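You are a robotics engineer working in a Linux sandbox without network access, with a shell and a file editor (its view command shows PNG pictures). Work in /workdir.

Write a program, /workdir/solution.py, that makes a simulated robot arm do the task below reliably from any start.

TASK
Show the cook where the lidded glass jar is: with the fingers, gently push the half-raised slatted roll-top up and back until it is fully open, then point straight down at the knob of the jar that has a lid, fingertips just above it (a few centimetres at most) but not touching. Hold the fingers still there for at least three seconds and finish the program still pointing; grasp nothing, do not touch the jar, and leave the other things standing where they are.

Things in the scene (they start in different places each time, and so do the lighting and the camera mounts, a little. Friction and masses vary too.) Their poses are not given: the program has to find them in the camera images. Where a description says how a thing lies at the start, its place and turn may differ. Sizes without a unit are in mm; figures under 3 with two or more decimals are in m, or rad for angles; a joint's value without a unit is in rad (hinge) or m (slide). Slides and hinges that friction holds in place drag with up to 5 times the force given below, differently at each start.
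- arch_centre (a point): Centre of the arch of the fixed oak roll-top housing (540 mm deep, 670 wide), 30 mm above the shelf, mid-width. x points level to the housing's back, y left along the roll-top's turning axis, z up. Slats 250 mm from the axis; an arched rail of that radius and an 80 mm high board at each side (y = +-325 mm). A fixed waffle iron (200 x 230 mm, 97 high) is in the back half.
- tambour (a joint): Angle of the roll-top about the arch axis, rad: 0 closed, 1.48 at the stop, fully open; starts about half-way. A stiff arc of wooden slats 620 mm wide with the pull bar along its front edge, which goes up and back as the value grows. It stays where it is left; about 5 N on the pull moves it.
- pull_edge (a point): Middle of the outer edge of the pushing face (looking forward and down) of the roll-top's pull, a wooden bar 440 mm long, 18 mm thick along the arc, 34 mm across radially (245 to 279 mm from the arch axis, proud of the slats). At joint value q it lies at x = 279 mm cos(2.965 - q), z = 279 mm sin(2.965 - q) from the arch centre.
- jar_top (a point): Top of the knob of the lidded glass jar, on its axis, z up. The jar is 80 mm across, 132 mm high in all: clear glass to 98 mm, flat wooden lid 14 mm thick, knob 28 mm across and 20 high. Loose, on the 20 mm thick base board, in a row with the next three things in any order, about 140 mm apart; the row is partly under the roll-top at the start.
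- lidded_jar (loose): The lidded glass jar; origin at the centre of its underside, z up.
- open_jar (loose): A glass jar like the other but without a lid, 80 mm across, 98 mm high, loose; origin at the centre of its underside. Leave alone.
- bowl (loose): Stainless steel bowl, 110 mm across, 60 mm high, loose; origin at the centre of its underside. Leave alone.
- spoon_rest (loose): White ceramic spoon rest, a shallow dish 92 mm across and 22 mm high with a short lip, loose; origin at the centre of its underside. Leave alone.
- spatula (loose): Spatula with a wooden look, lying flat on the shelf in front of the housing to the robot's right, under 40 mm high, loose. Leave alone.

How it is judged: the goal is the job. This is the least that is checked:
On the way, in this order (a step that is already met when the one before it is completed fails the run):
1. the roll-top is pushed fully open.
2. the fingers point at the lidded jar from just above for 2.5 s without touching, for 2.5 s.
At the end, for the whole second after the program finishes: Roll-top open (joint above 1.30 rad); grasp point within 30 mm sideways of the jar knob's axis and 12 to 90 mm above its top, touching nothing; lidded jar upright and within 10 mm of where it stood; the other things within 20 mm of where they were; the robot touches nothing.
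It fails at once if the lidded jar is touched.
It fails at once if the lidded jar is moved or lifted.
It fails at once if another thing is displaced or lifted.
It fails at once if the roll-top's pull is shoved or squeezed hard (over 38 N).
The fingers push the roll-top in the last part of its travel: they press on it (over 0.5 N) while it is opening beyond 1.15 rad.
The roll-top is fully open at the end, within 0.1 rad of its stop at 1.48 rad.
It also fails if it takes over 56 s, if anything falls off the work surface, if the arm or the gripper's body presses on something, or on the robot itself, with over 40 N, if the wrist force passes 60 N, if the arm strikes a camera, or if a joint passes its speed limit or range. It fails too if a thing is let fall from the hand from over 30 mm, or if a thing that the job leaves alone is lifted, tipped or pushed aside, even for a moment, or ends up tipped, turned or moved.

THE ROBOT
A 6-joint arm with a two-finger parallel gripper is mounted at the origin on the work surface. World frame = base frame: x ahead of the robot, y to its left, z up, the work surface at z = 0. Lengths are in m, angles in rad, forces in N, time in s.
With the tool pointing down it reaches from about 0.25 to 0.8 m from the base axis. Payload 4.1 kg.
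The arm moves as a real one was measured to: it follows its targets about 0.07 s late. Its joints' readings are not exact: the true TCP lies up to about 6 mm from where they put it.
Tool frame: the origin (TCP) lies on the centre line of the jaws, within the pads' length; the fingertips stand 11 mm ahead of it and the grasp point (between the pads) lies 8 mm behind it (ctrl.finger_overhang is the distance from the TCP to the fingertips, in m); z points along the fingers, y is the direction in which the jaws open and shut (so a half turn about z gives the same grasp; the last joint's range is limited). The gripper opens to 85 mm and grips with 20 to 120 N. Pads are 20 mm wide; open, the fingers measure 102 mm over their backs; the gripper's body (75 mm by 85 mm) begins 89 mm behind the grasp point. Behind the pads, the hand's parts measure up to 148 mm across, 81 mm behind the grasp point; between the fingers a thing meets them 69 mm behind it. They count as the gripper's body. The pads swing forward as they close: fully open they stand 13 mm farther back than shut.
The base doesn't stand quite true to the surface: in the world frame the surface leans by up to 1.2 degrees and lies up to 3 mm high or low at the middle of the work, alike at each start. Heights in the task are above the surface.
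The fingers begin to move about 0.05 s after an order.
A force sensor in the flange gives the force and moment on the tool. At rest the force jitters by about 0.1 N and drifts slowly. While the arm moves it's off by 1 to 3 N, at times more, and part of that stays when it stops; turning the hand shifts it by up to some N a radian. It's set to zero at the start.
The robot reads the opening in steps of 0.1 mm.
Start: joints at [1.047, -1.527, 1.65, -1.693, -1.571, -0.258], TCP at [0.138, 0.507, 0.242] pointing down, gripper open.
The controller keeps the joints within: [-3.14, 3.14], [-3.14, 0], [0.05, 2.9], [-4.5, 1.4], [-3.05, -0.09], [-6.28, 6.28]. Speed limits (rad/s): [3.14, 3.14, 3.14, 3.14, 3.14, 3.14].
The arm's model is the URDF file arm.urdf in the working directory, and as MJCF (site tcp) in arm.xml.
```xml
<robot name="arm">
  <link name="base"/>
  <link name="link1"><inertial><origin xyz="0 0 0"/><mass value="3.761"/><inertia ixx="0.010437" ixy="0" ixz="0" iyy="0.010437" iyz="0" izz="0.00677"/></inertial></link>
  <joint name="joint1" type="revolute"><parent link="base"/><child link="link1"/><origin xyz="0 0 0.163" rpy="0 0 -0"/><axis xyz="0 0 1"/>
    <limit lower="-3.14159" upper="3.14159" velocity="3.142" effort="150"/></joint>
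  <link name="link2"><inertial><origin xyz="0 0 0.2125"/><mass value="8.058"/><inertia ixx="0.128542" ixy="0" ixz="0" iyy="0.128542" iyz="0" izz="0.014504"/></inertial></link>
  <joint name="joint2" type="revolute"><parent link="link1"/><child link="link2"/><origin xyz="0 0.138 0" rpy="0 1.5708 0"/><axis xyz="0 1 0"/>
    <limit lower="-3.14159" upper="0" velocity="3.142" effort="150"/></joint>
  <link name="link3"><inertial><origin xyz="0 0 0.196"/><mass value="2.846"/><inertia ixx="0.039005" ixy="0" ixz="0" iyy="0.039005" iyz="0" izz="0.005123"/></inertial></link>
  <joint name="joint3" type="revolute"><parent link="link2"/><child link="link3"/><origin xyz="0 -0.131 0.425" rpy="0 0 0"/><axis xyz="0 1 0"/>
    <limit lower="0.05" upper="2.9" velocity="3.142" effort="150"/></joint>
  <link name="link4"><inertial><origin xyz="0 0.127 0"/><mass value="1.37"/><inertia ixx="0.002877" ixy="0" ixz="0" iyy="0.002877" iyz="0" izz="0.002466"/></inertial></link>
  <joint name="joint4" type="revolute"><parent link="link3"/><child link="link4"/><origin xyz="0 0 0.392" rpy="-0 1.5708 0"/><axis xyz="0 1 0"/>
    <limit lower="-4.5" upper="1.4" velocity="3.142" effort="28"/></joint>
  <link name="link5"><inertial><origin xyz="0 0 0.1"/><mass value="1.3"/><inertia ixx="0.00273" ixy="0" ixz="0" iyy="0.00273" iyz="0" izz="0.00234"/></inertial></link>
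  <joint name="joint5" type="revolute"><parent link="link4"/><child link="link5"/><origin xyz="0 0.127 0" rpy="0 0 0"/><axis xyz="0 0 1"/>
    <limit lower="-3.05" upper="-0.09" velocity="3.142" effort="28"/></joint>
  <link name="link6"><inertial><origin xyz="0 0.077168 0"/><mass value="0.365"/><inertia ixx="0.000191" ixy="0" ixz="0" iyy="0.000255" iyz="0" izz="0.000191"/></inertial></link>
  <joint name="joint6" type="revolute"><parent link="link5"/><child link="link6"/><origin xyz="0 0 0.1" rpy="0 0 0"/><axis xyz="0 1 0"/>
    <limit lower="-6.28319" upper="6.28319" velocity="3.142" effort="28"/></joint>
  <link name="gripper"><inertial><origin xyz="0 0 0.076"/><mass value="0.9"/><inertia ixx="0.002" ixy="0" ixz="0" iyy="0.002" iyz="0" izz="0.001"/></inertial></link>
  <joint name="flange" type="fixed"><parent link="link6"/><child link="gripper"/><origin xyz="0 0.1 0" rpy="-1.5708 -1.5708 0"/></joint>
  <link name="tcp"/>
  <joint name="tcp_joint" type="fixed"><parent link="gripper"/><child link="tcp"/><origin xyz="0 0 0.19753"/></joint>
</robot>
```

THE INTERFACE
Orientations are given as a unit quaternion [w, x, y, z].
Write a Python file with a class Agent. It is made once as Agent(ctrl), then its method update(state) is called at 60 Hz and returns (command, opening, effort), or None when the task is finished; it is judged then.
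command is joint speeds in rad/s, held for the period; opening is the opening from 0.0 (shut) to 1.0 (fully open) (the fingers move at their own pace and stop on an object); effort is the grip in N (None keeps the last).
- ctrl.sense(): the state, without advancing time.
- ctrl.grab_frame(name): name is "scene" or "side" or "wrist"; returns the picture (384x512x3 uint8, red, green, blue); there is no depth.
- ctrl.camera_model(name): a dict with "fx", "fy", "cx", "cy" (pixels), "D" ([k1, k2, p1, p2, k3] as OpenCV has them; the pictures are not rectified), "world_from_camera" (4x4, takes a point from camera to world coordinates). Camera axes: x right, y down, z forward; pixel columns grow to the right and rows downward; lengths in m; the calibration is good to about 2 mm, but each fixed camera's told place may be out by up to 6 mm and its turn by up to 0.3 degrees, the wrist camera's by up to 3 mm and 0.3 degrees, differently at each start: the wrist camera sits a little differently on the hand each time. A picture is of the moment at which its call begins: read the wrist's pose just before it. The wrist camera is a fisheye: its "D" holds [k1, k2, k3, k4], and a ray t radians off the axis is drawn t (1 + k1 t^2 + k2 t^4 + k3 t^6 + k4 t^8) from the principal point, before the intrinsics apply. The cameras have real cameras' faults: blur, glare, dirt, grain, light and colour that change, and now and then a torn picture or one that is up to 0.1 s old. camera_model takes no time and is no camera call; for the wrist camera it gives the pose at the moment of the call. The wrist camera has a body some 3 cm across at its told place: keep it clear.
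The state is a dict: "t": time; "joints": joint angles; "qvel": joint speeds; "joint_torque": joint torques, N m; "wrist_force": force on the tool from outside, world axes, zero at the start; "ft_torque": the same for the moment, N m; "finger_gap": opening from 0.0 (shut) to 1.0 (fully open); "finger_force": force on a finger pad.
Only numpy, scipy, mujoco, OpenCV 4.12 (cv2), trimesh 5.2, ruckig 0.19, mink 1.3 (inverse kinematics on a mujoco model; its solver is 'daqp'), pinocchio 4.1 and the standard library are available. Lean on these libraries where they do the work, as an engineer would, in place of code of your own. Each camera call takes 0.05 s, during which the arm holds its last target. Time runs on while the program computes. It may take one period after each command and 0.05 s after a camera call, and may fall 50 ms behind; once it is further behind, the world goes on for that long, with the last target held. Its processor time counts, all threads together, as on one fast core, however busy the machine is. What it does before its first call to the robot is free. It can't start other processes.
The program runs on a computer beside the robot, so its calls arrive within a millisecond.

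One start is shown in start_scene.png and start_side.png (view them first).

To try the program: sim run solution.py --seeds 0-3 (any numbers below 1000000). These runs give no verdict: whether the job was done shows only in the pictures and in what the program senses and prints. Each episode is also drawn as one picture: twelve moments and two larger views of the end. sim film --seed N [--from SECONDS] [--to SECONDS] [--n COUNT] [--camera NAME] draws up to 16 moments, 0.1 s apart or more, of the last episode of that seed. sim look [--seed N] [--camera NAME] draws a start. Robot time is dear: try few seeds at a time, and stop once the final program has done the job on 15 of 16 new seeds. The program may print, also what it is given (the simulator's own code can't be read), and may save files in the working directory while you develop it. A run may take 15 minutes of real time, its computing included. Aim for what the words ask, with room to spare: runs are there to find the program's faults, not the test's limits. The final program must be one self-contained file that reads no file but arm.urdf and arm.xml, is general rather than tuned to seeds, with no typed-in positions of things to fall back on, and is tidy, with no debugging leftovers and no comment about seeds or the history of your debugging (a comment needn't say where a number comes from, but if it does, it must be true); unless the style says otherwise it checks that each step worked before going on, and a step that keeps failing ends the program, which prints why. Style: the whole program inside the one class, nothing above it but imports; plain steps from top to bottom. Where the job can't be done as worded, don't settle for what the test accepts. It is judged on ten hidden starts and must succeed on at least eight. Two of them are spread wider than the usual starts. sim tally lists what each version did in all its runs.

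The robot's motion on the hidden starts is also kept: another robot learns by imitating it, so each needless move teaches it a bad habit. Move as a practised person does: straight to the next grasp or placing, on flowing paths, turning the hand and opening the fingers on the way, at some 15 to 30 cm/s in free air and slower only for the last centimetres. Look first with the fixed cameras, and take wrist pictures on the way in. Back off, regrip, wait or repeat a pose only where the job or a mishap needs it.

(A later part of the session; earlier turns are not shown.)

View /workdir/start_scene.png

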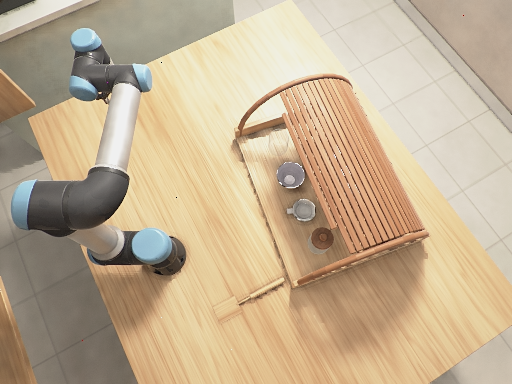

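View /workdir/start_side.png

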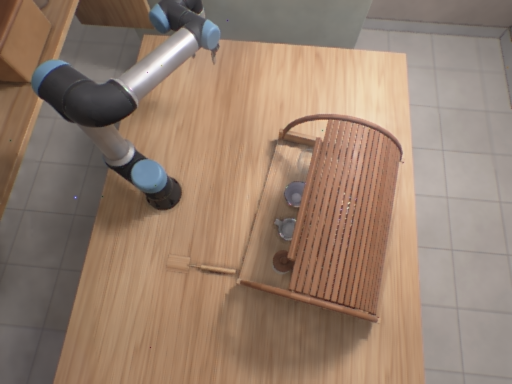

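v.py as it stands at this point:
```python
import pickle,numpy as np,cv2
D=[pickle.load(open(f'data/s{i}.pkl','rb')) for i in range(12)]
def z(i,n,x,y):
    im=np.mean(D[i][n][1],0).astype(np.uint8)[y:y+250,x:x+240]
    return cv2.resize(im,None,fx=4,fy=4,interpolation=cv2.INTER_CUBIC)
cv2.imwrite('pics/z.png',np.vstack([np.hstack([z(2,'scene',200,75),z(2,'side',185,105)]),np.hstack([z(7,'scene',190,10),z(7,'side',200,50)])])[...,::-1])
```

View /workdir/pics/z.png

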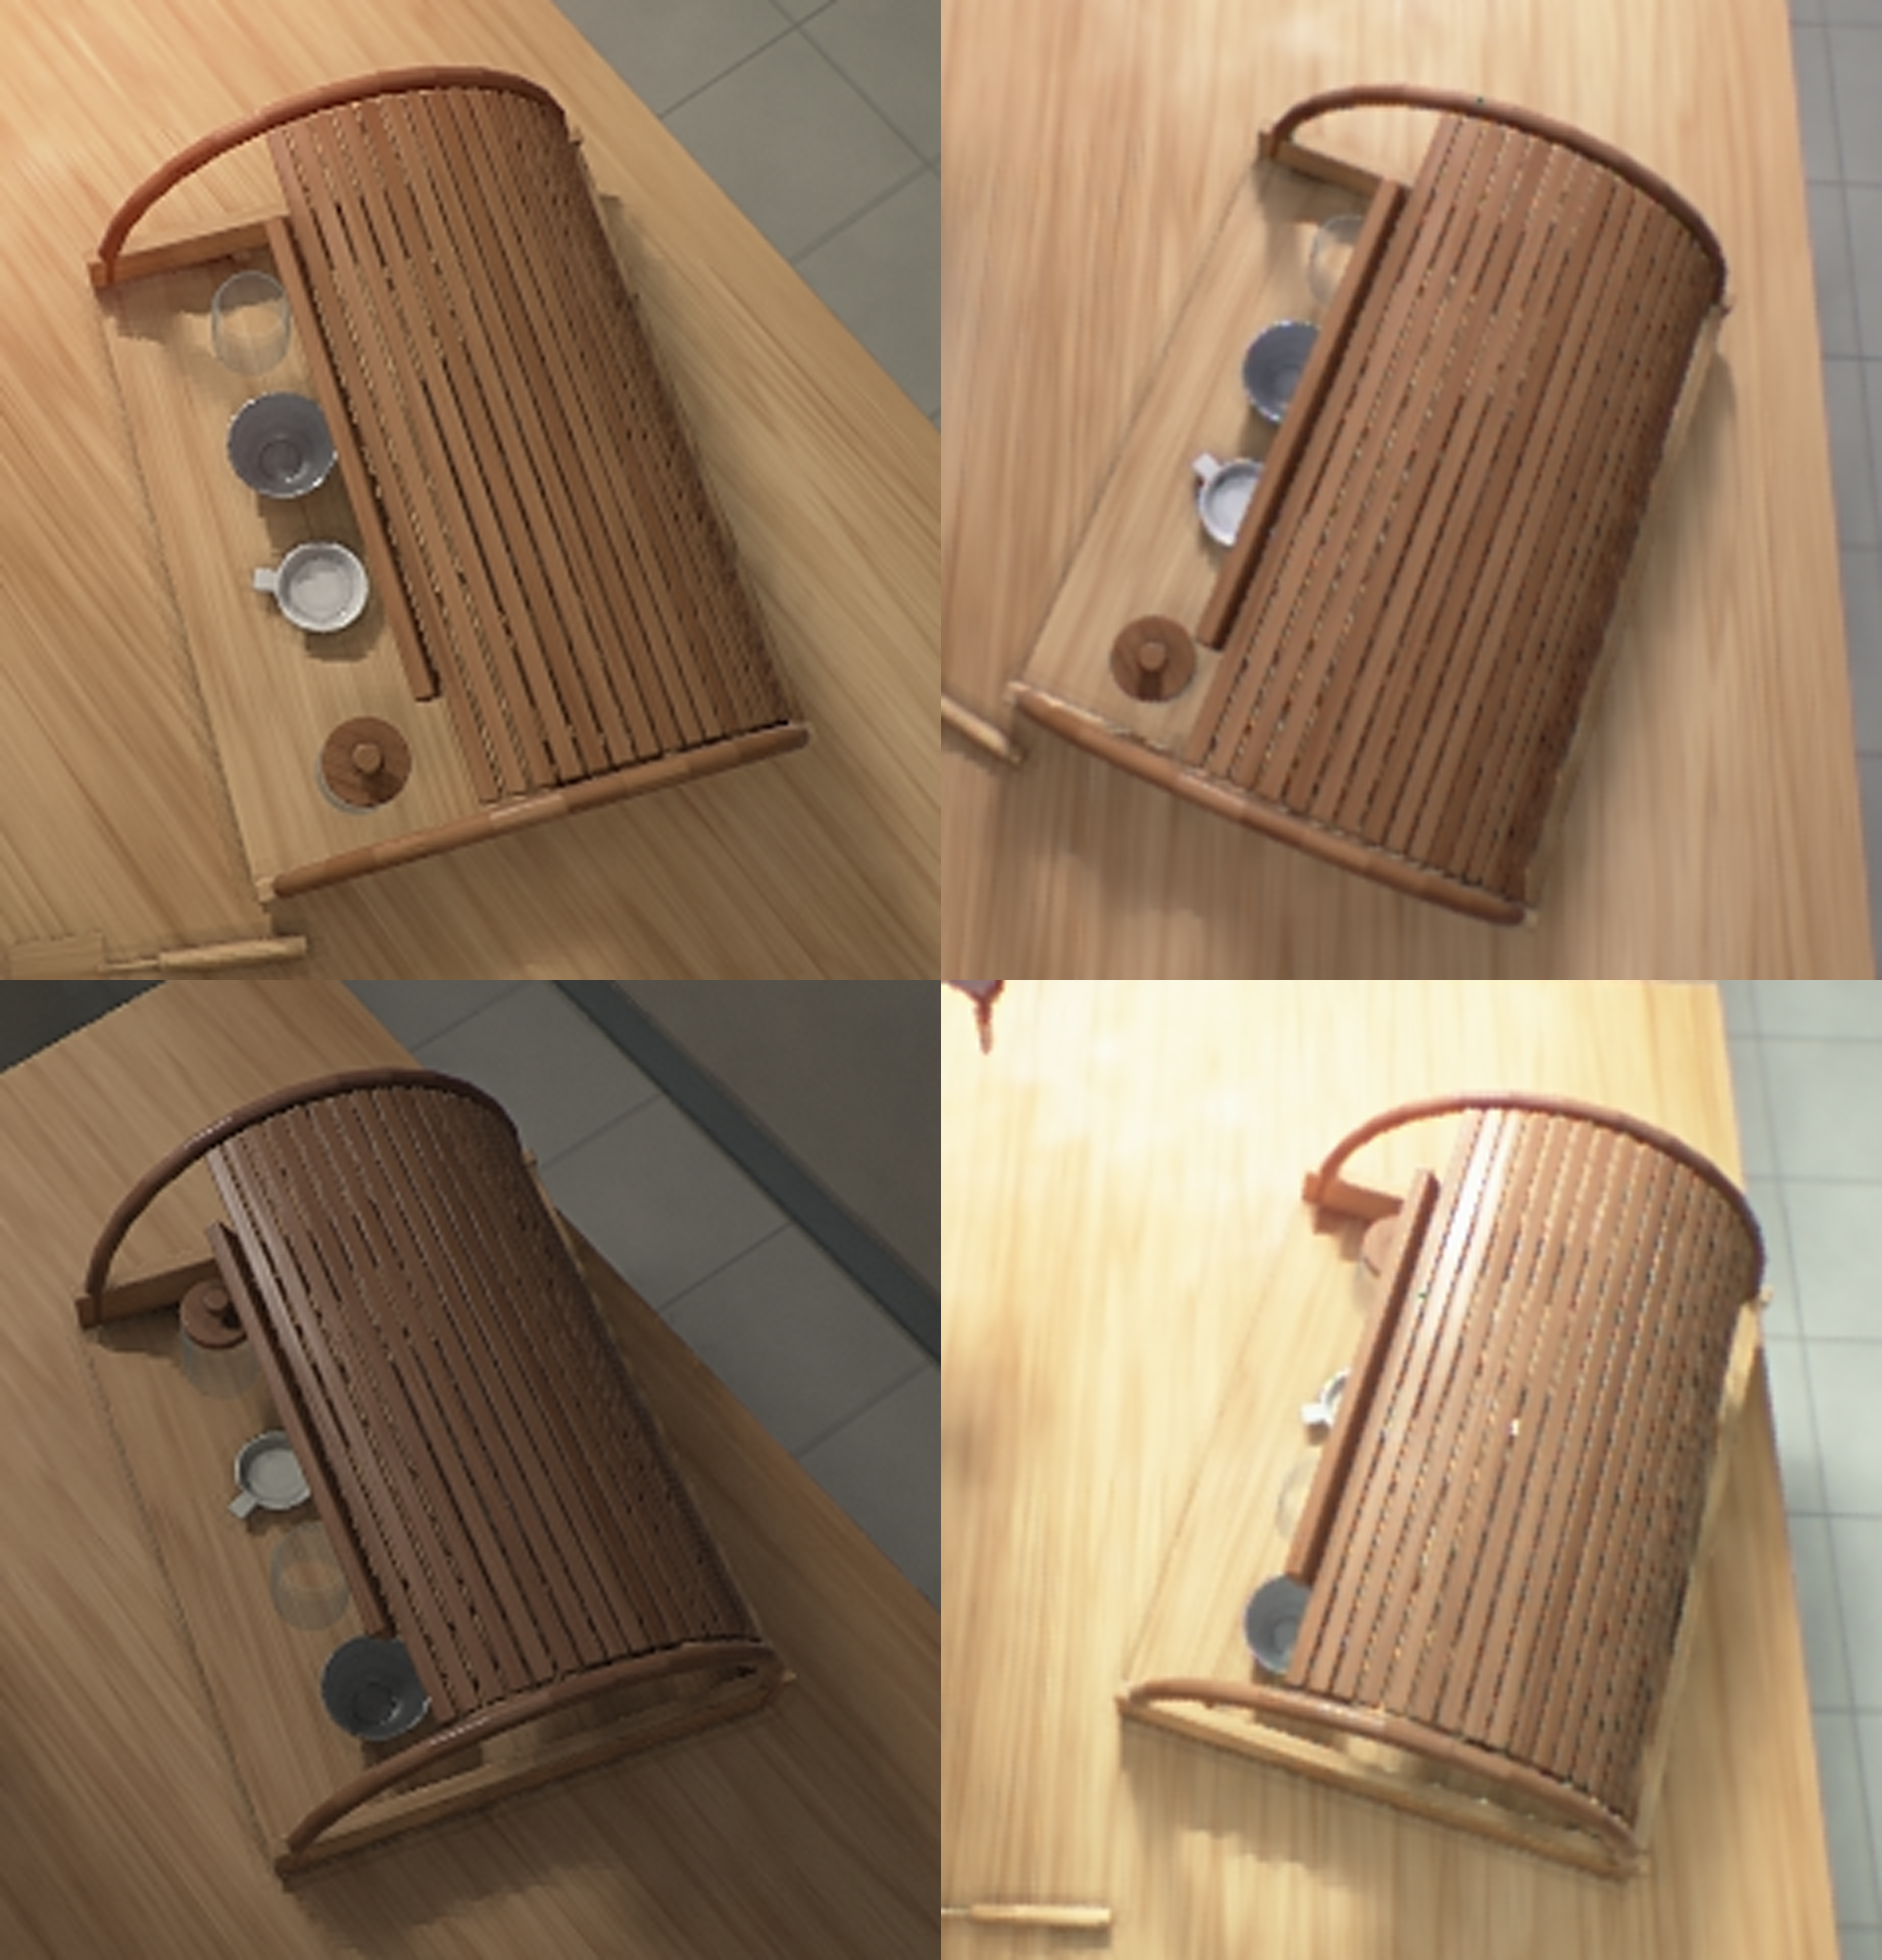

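```bash
cd /workdir; cat > v.py <<'E'
import pickle,numpy as np,cv2
D=[pickle.load(open(f'data/s{i}.pkl','rb')) for i in range(12)]
def f(i,n):
    im=np.median(D[i][n][1],0).astype(np.float32)
    L=np.log(cv2.GaussianBlur(im,(0,0),0.8)+8)
    r=L[...,0]-L[...,1]; d=-L[...,1]
    r=r-cv2.GaussianBlur(r,(0,0),40); d=d-cv2.GaussianBlur(d,(0,0),40)
    return np.clip(np.hstack([128+r[:,170:460]*900,128+d[:,170:460]*200]),0,255).astype(np.uint8)
cv2.imwrite('pics/z.png',np.vstack([np.hstack([f(i,n) for i in r for n in('scene','side')]) for r in((0,4),(5,6),(7,9),(10,11))]))
E
python v.py
```

View /workdir/pics/z.png

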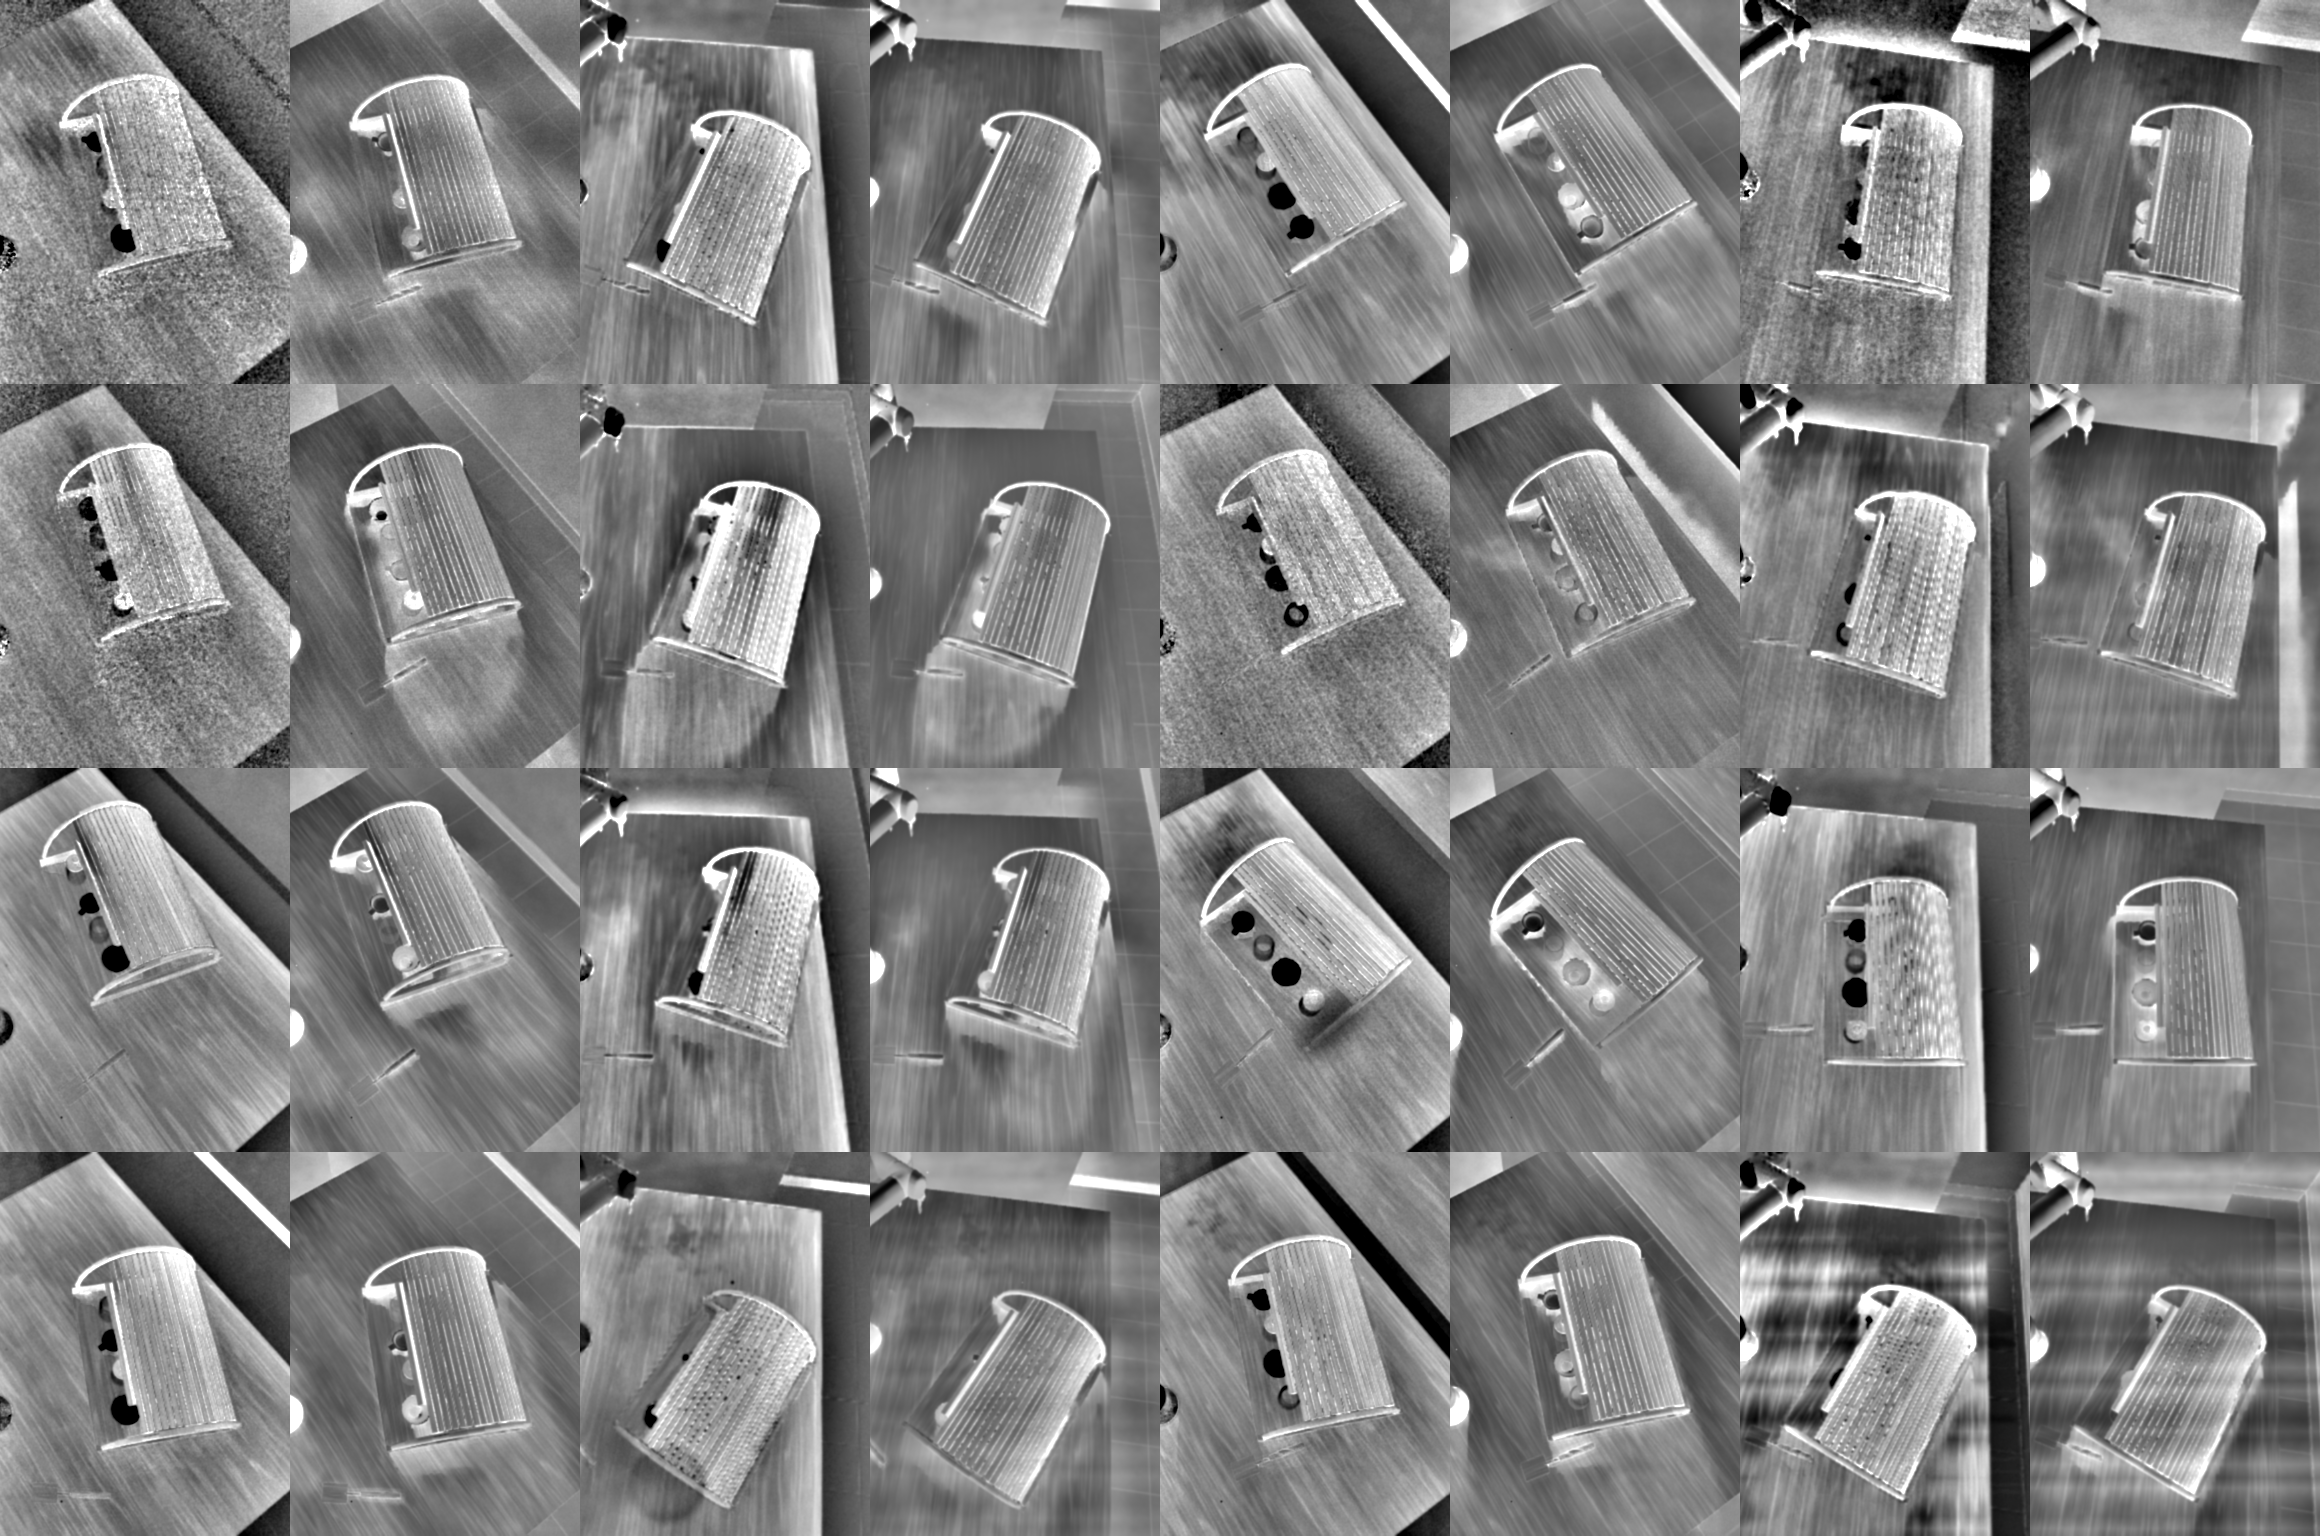

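```bash
cd /workdir; cat > p.py <<'E'
import pickle,numpy as np,cv2,time
from scipy.optimize import minimize
from scipy.spatial.transform import Rotation as Rot
np.set_printoptions(precision=4,suppress=True,linewidth=150)
def project(cam,P):
    T=cam['world_from_camera'].astype(P.dtype);p=(P-T[:3,3])@T[:3,:3]
    x,y=p[...,0]/p[...,2],p[...,1]/p[...,2];r=x*x+y*y;k=[float(a) for a in cam['D']]
    g=1+r*(k[0]+r*(k[1]+r*k[4]))
    return np.stack([cam['fx']*(x*g+2*k[2]*x*y+k[3]*(r+2*x*x))+cam['cx'],cam['fy']*(y*g+k[2]*(r+2*y*y)+2*k[3]*x*y)+cam['cy']],-1)
def sample(im,cam,P):
    uv=project(cam,P).astype(np.float32)
    return cv2.remap(im,uv.reshape(-1,uv.shape[-2],2),None,cv2.INTER_LINEAR,borderMode=cv2.BORDER_REPLICATE).reshape(uv.shape[:-1])
def rails(n):
    a=np.tile(np.linspace(0.6,2.85,n),2);y=np.repeat([-.325,.325],n)
    return np.c_[.25*np.cos(a),y,.25*np.sin(a)],np.c_[-np.sin(a),0*y,np.cos(a)]
def frame(p): return Rot.from_euler('zxy',[p[2],p[4],p[5]]).as_matrix(),np.array([p[0],p[1],p[3]])
P0,T0=rails(60)
def score(p,V,rho=.01,d=.004):
    R,t=frame(p);P=P0@R.T+t;T=T0@R.T;s=0
    for cam,dark in V:
        n=np.cross(T,P-cam['world_from_camera'][:3,3]);n/=np.linalg.norm(n,axis=1)[:,None]
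        v=sample(dark,cam,P+np.array([-rho-d,-rho+d,rho-d,rho+d])[:,None,None]*n)
        s+=np.tanh((v[1]-v[0])/.25).mean()+np.tanh((v[2]-v[3])/.25).mean()
    return s/4
def fit(V):
    g=np.stack(np.meshgrid(np.arange(.35,.95,.015),np.arange(-.45,.4,.015),[.03]),-1).reshape(-1,1,3).astype(np.float32)
    P,_=rails(12);C=[]
    RM=[cv2.GaussianBlur(np.tanh(cv2.morphologyEx(cv2.morphologyEx(d,cv2.MORPH_OPEN,np.ones((3,3))),cv2.MORPH_TOPHAT,np.ones((11,11)))/.2),(0,0),1.5) for c,d in V]
    for yaw in np.arange(-1,.7,.04):
        W=g+(P@Rot.from_euler('z',yaw).as_matrix().T).astype(np.float32)
        s=sum(sample(m,c,W).mean(1) for m,(c,d) in zip(RM,V));i=s.argmax();C.append((s[i],*g[i,0,:2],yaw))
    C.sort(reverse=True);out=[]
    for c in C[:4]:
        x=np.array(c[1:],float)
        r=minimize(lambda p:-score([*p,.03,0,0],V,d=.008),x,method='Nelder-Mead',options=dict(initial_simplex=x+np.r_[np.zeros((1,3)),np.diag([.008,.008,.02])],xatol=5e-4,fatol=1e-3));out.append((r.fun,*r.x))
    return np.array(C[:5])[:,[0,3]].ravel(),np.array(min(out))
if __name__=='__main__':
  ims=[];res=[]
  for i in range(12):
    D=pickle.load(open(f'data/s{i}.pkl','rb'))
    V=[(D[n][0],-np.log(cv2.GaussianBlur(np.median(D[n][1],0).astype(np.float32)[...,1],(0,0),.6)+8)) for n in('scene','side')]
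    t=time.time();c,o=fit(V);t=time.time()-t
    x=np.r_[o[1:],.03,0,0,.01]
    r=minimize(lambda p:-score(p,V,rho=p[6],d=.003),x,method='Nelder-Mead',options=dict(initial_simplex=x+np.r_[np.zeros((1,7)),np.diag([.004,.004,.01,.005,.01,.01,.002])],xatol=1e-4,fatol=1e-4))
    print(i,round(t,2),c[:2],o,r.fun.round(2),r.x);res.append(r.x)
    R,tt=frame(r.x)
    for n in('scene','side'):
        im=cv2.resize(np.median(D[n][1],0).astype(np.uint8),None,fx=2,fy=2,interpolation=cv2.INTER_CUBIC)
        for u in project(D[n][0],P0@R.T+tt): cv2.circle(im,tuple(np.round(u*2+.5).astype(int)),1,(0,255,0),-1)
        ims.append(im[40:700,380:920])
  np.save('data/fit.npy',res)
  cv2.imwrite('pics/z.png',np.vstack([np.hstack(ims[k*6:k*6+6]) for k in range(4)])[...,::-1])
E
python p.py
```

View /workdir/pics/z.png

```text
0 0.18 [ 1.3225 -0.36  ] [-0.6752  0.6222 -0.0727 -0.3615] -0.79 [ 0.629  -0.0661 -0.351   0.0272  0.0142 -0.0525  0.0053]
1 0.19 [1.2636 0.04  ] [-0.6167  0.6726 -0.0084  0.0717] -0.59 [ 0.6749  0.0033  0.0784  0.0211  0.0564 -0.0157  0.0061]
2 0.18 [ 1.3458 -0.36  ] [-0.7567  0.584  -0.1544 -0.353 ] -0.83 [ 0.5881 -0.1475 -0.3404  0.0251  0.0241 -0.0472  0.0056]
3 0.19 [1.3783 0.    ] [-0.8217  0.6266 -0.1719 -0.0119] -0.89 [ 0.626  -0.1663 -0.0048  0.029   0.0284 -0.0024  0.0047]
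4 0.17 [1.2234 0.    ] [-0.5172  0.6431 -0.0009 -0.0184] -0.77 [ 0.648   0.014  -0.0008  0.0206  0.0613  0.0002  0.0057]
5 0.19 [ 1.3077 -0.28  ] [-0.5864  0.6867 -0.0072 -0.3054] -0.8 [ 0.6874 -0.0032 -0.3068  0.0361  0.015  -0.0077  0.0061]
6 0.17 [ 1.3934 -0.16  ] [-0.5932  0.6752 -0.0203 -0.18  ] -0.74 [ 0.6772 -0.0234 -0.1563  0.0388  0.0087 -0.0206  0.0043]
7 0.16 [ 1.518 -0.28 ] [-0.5778  0.6906  0.0869 -0.2873] -0.79 [ 0.6946  0.0894 -0.286   0.037   0.0142 -0.0197  0.0062]
8 0.19 [ 1.4544 -0.08  ] [-0.6715  0.6576  0.1254 -0.0991] -0.79 [ 0.6646  0.1304 -0.0985  0.0367  0.0144 -0.0662  0.0067]
9 0.18 [1.1582 0.08  ] [-0.6048  0.6773 -0.0302  0.0968] -0.76 [ 0.6758 -0.0216  0.0948  0.0286  0.0474 -0.0392  0.0057]
10 0.18 [ 1.1459 -0.44  ] [-0.5499  0.625  -0.1601 -0.4573] -0.68 [ 0.6341 -0.1568 -0.4505  0.0311  0.0178 -0.0279  0.0054]
11 0.18 [ 1.3405 -0.4   ] [-0.6664  0.6155 -0.1223 -0.3933] -0.74 [ 0.6188 -0.1144 -0.384   0.0271  0.0265 -0.0259  0.0065]
```

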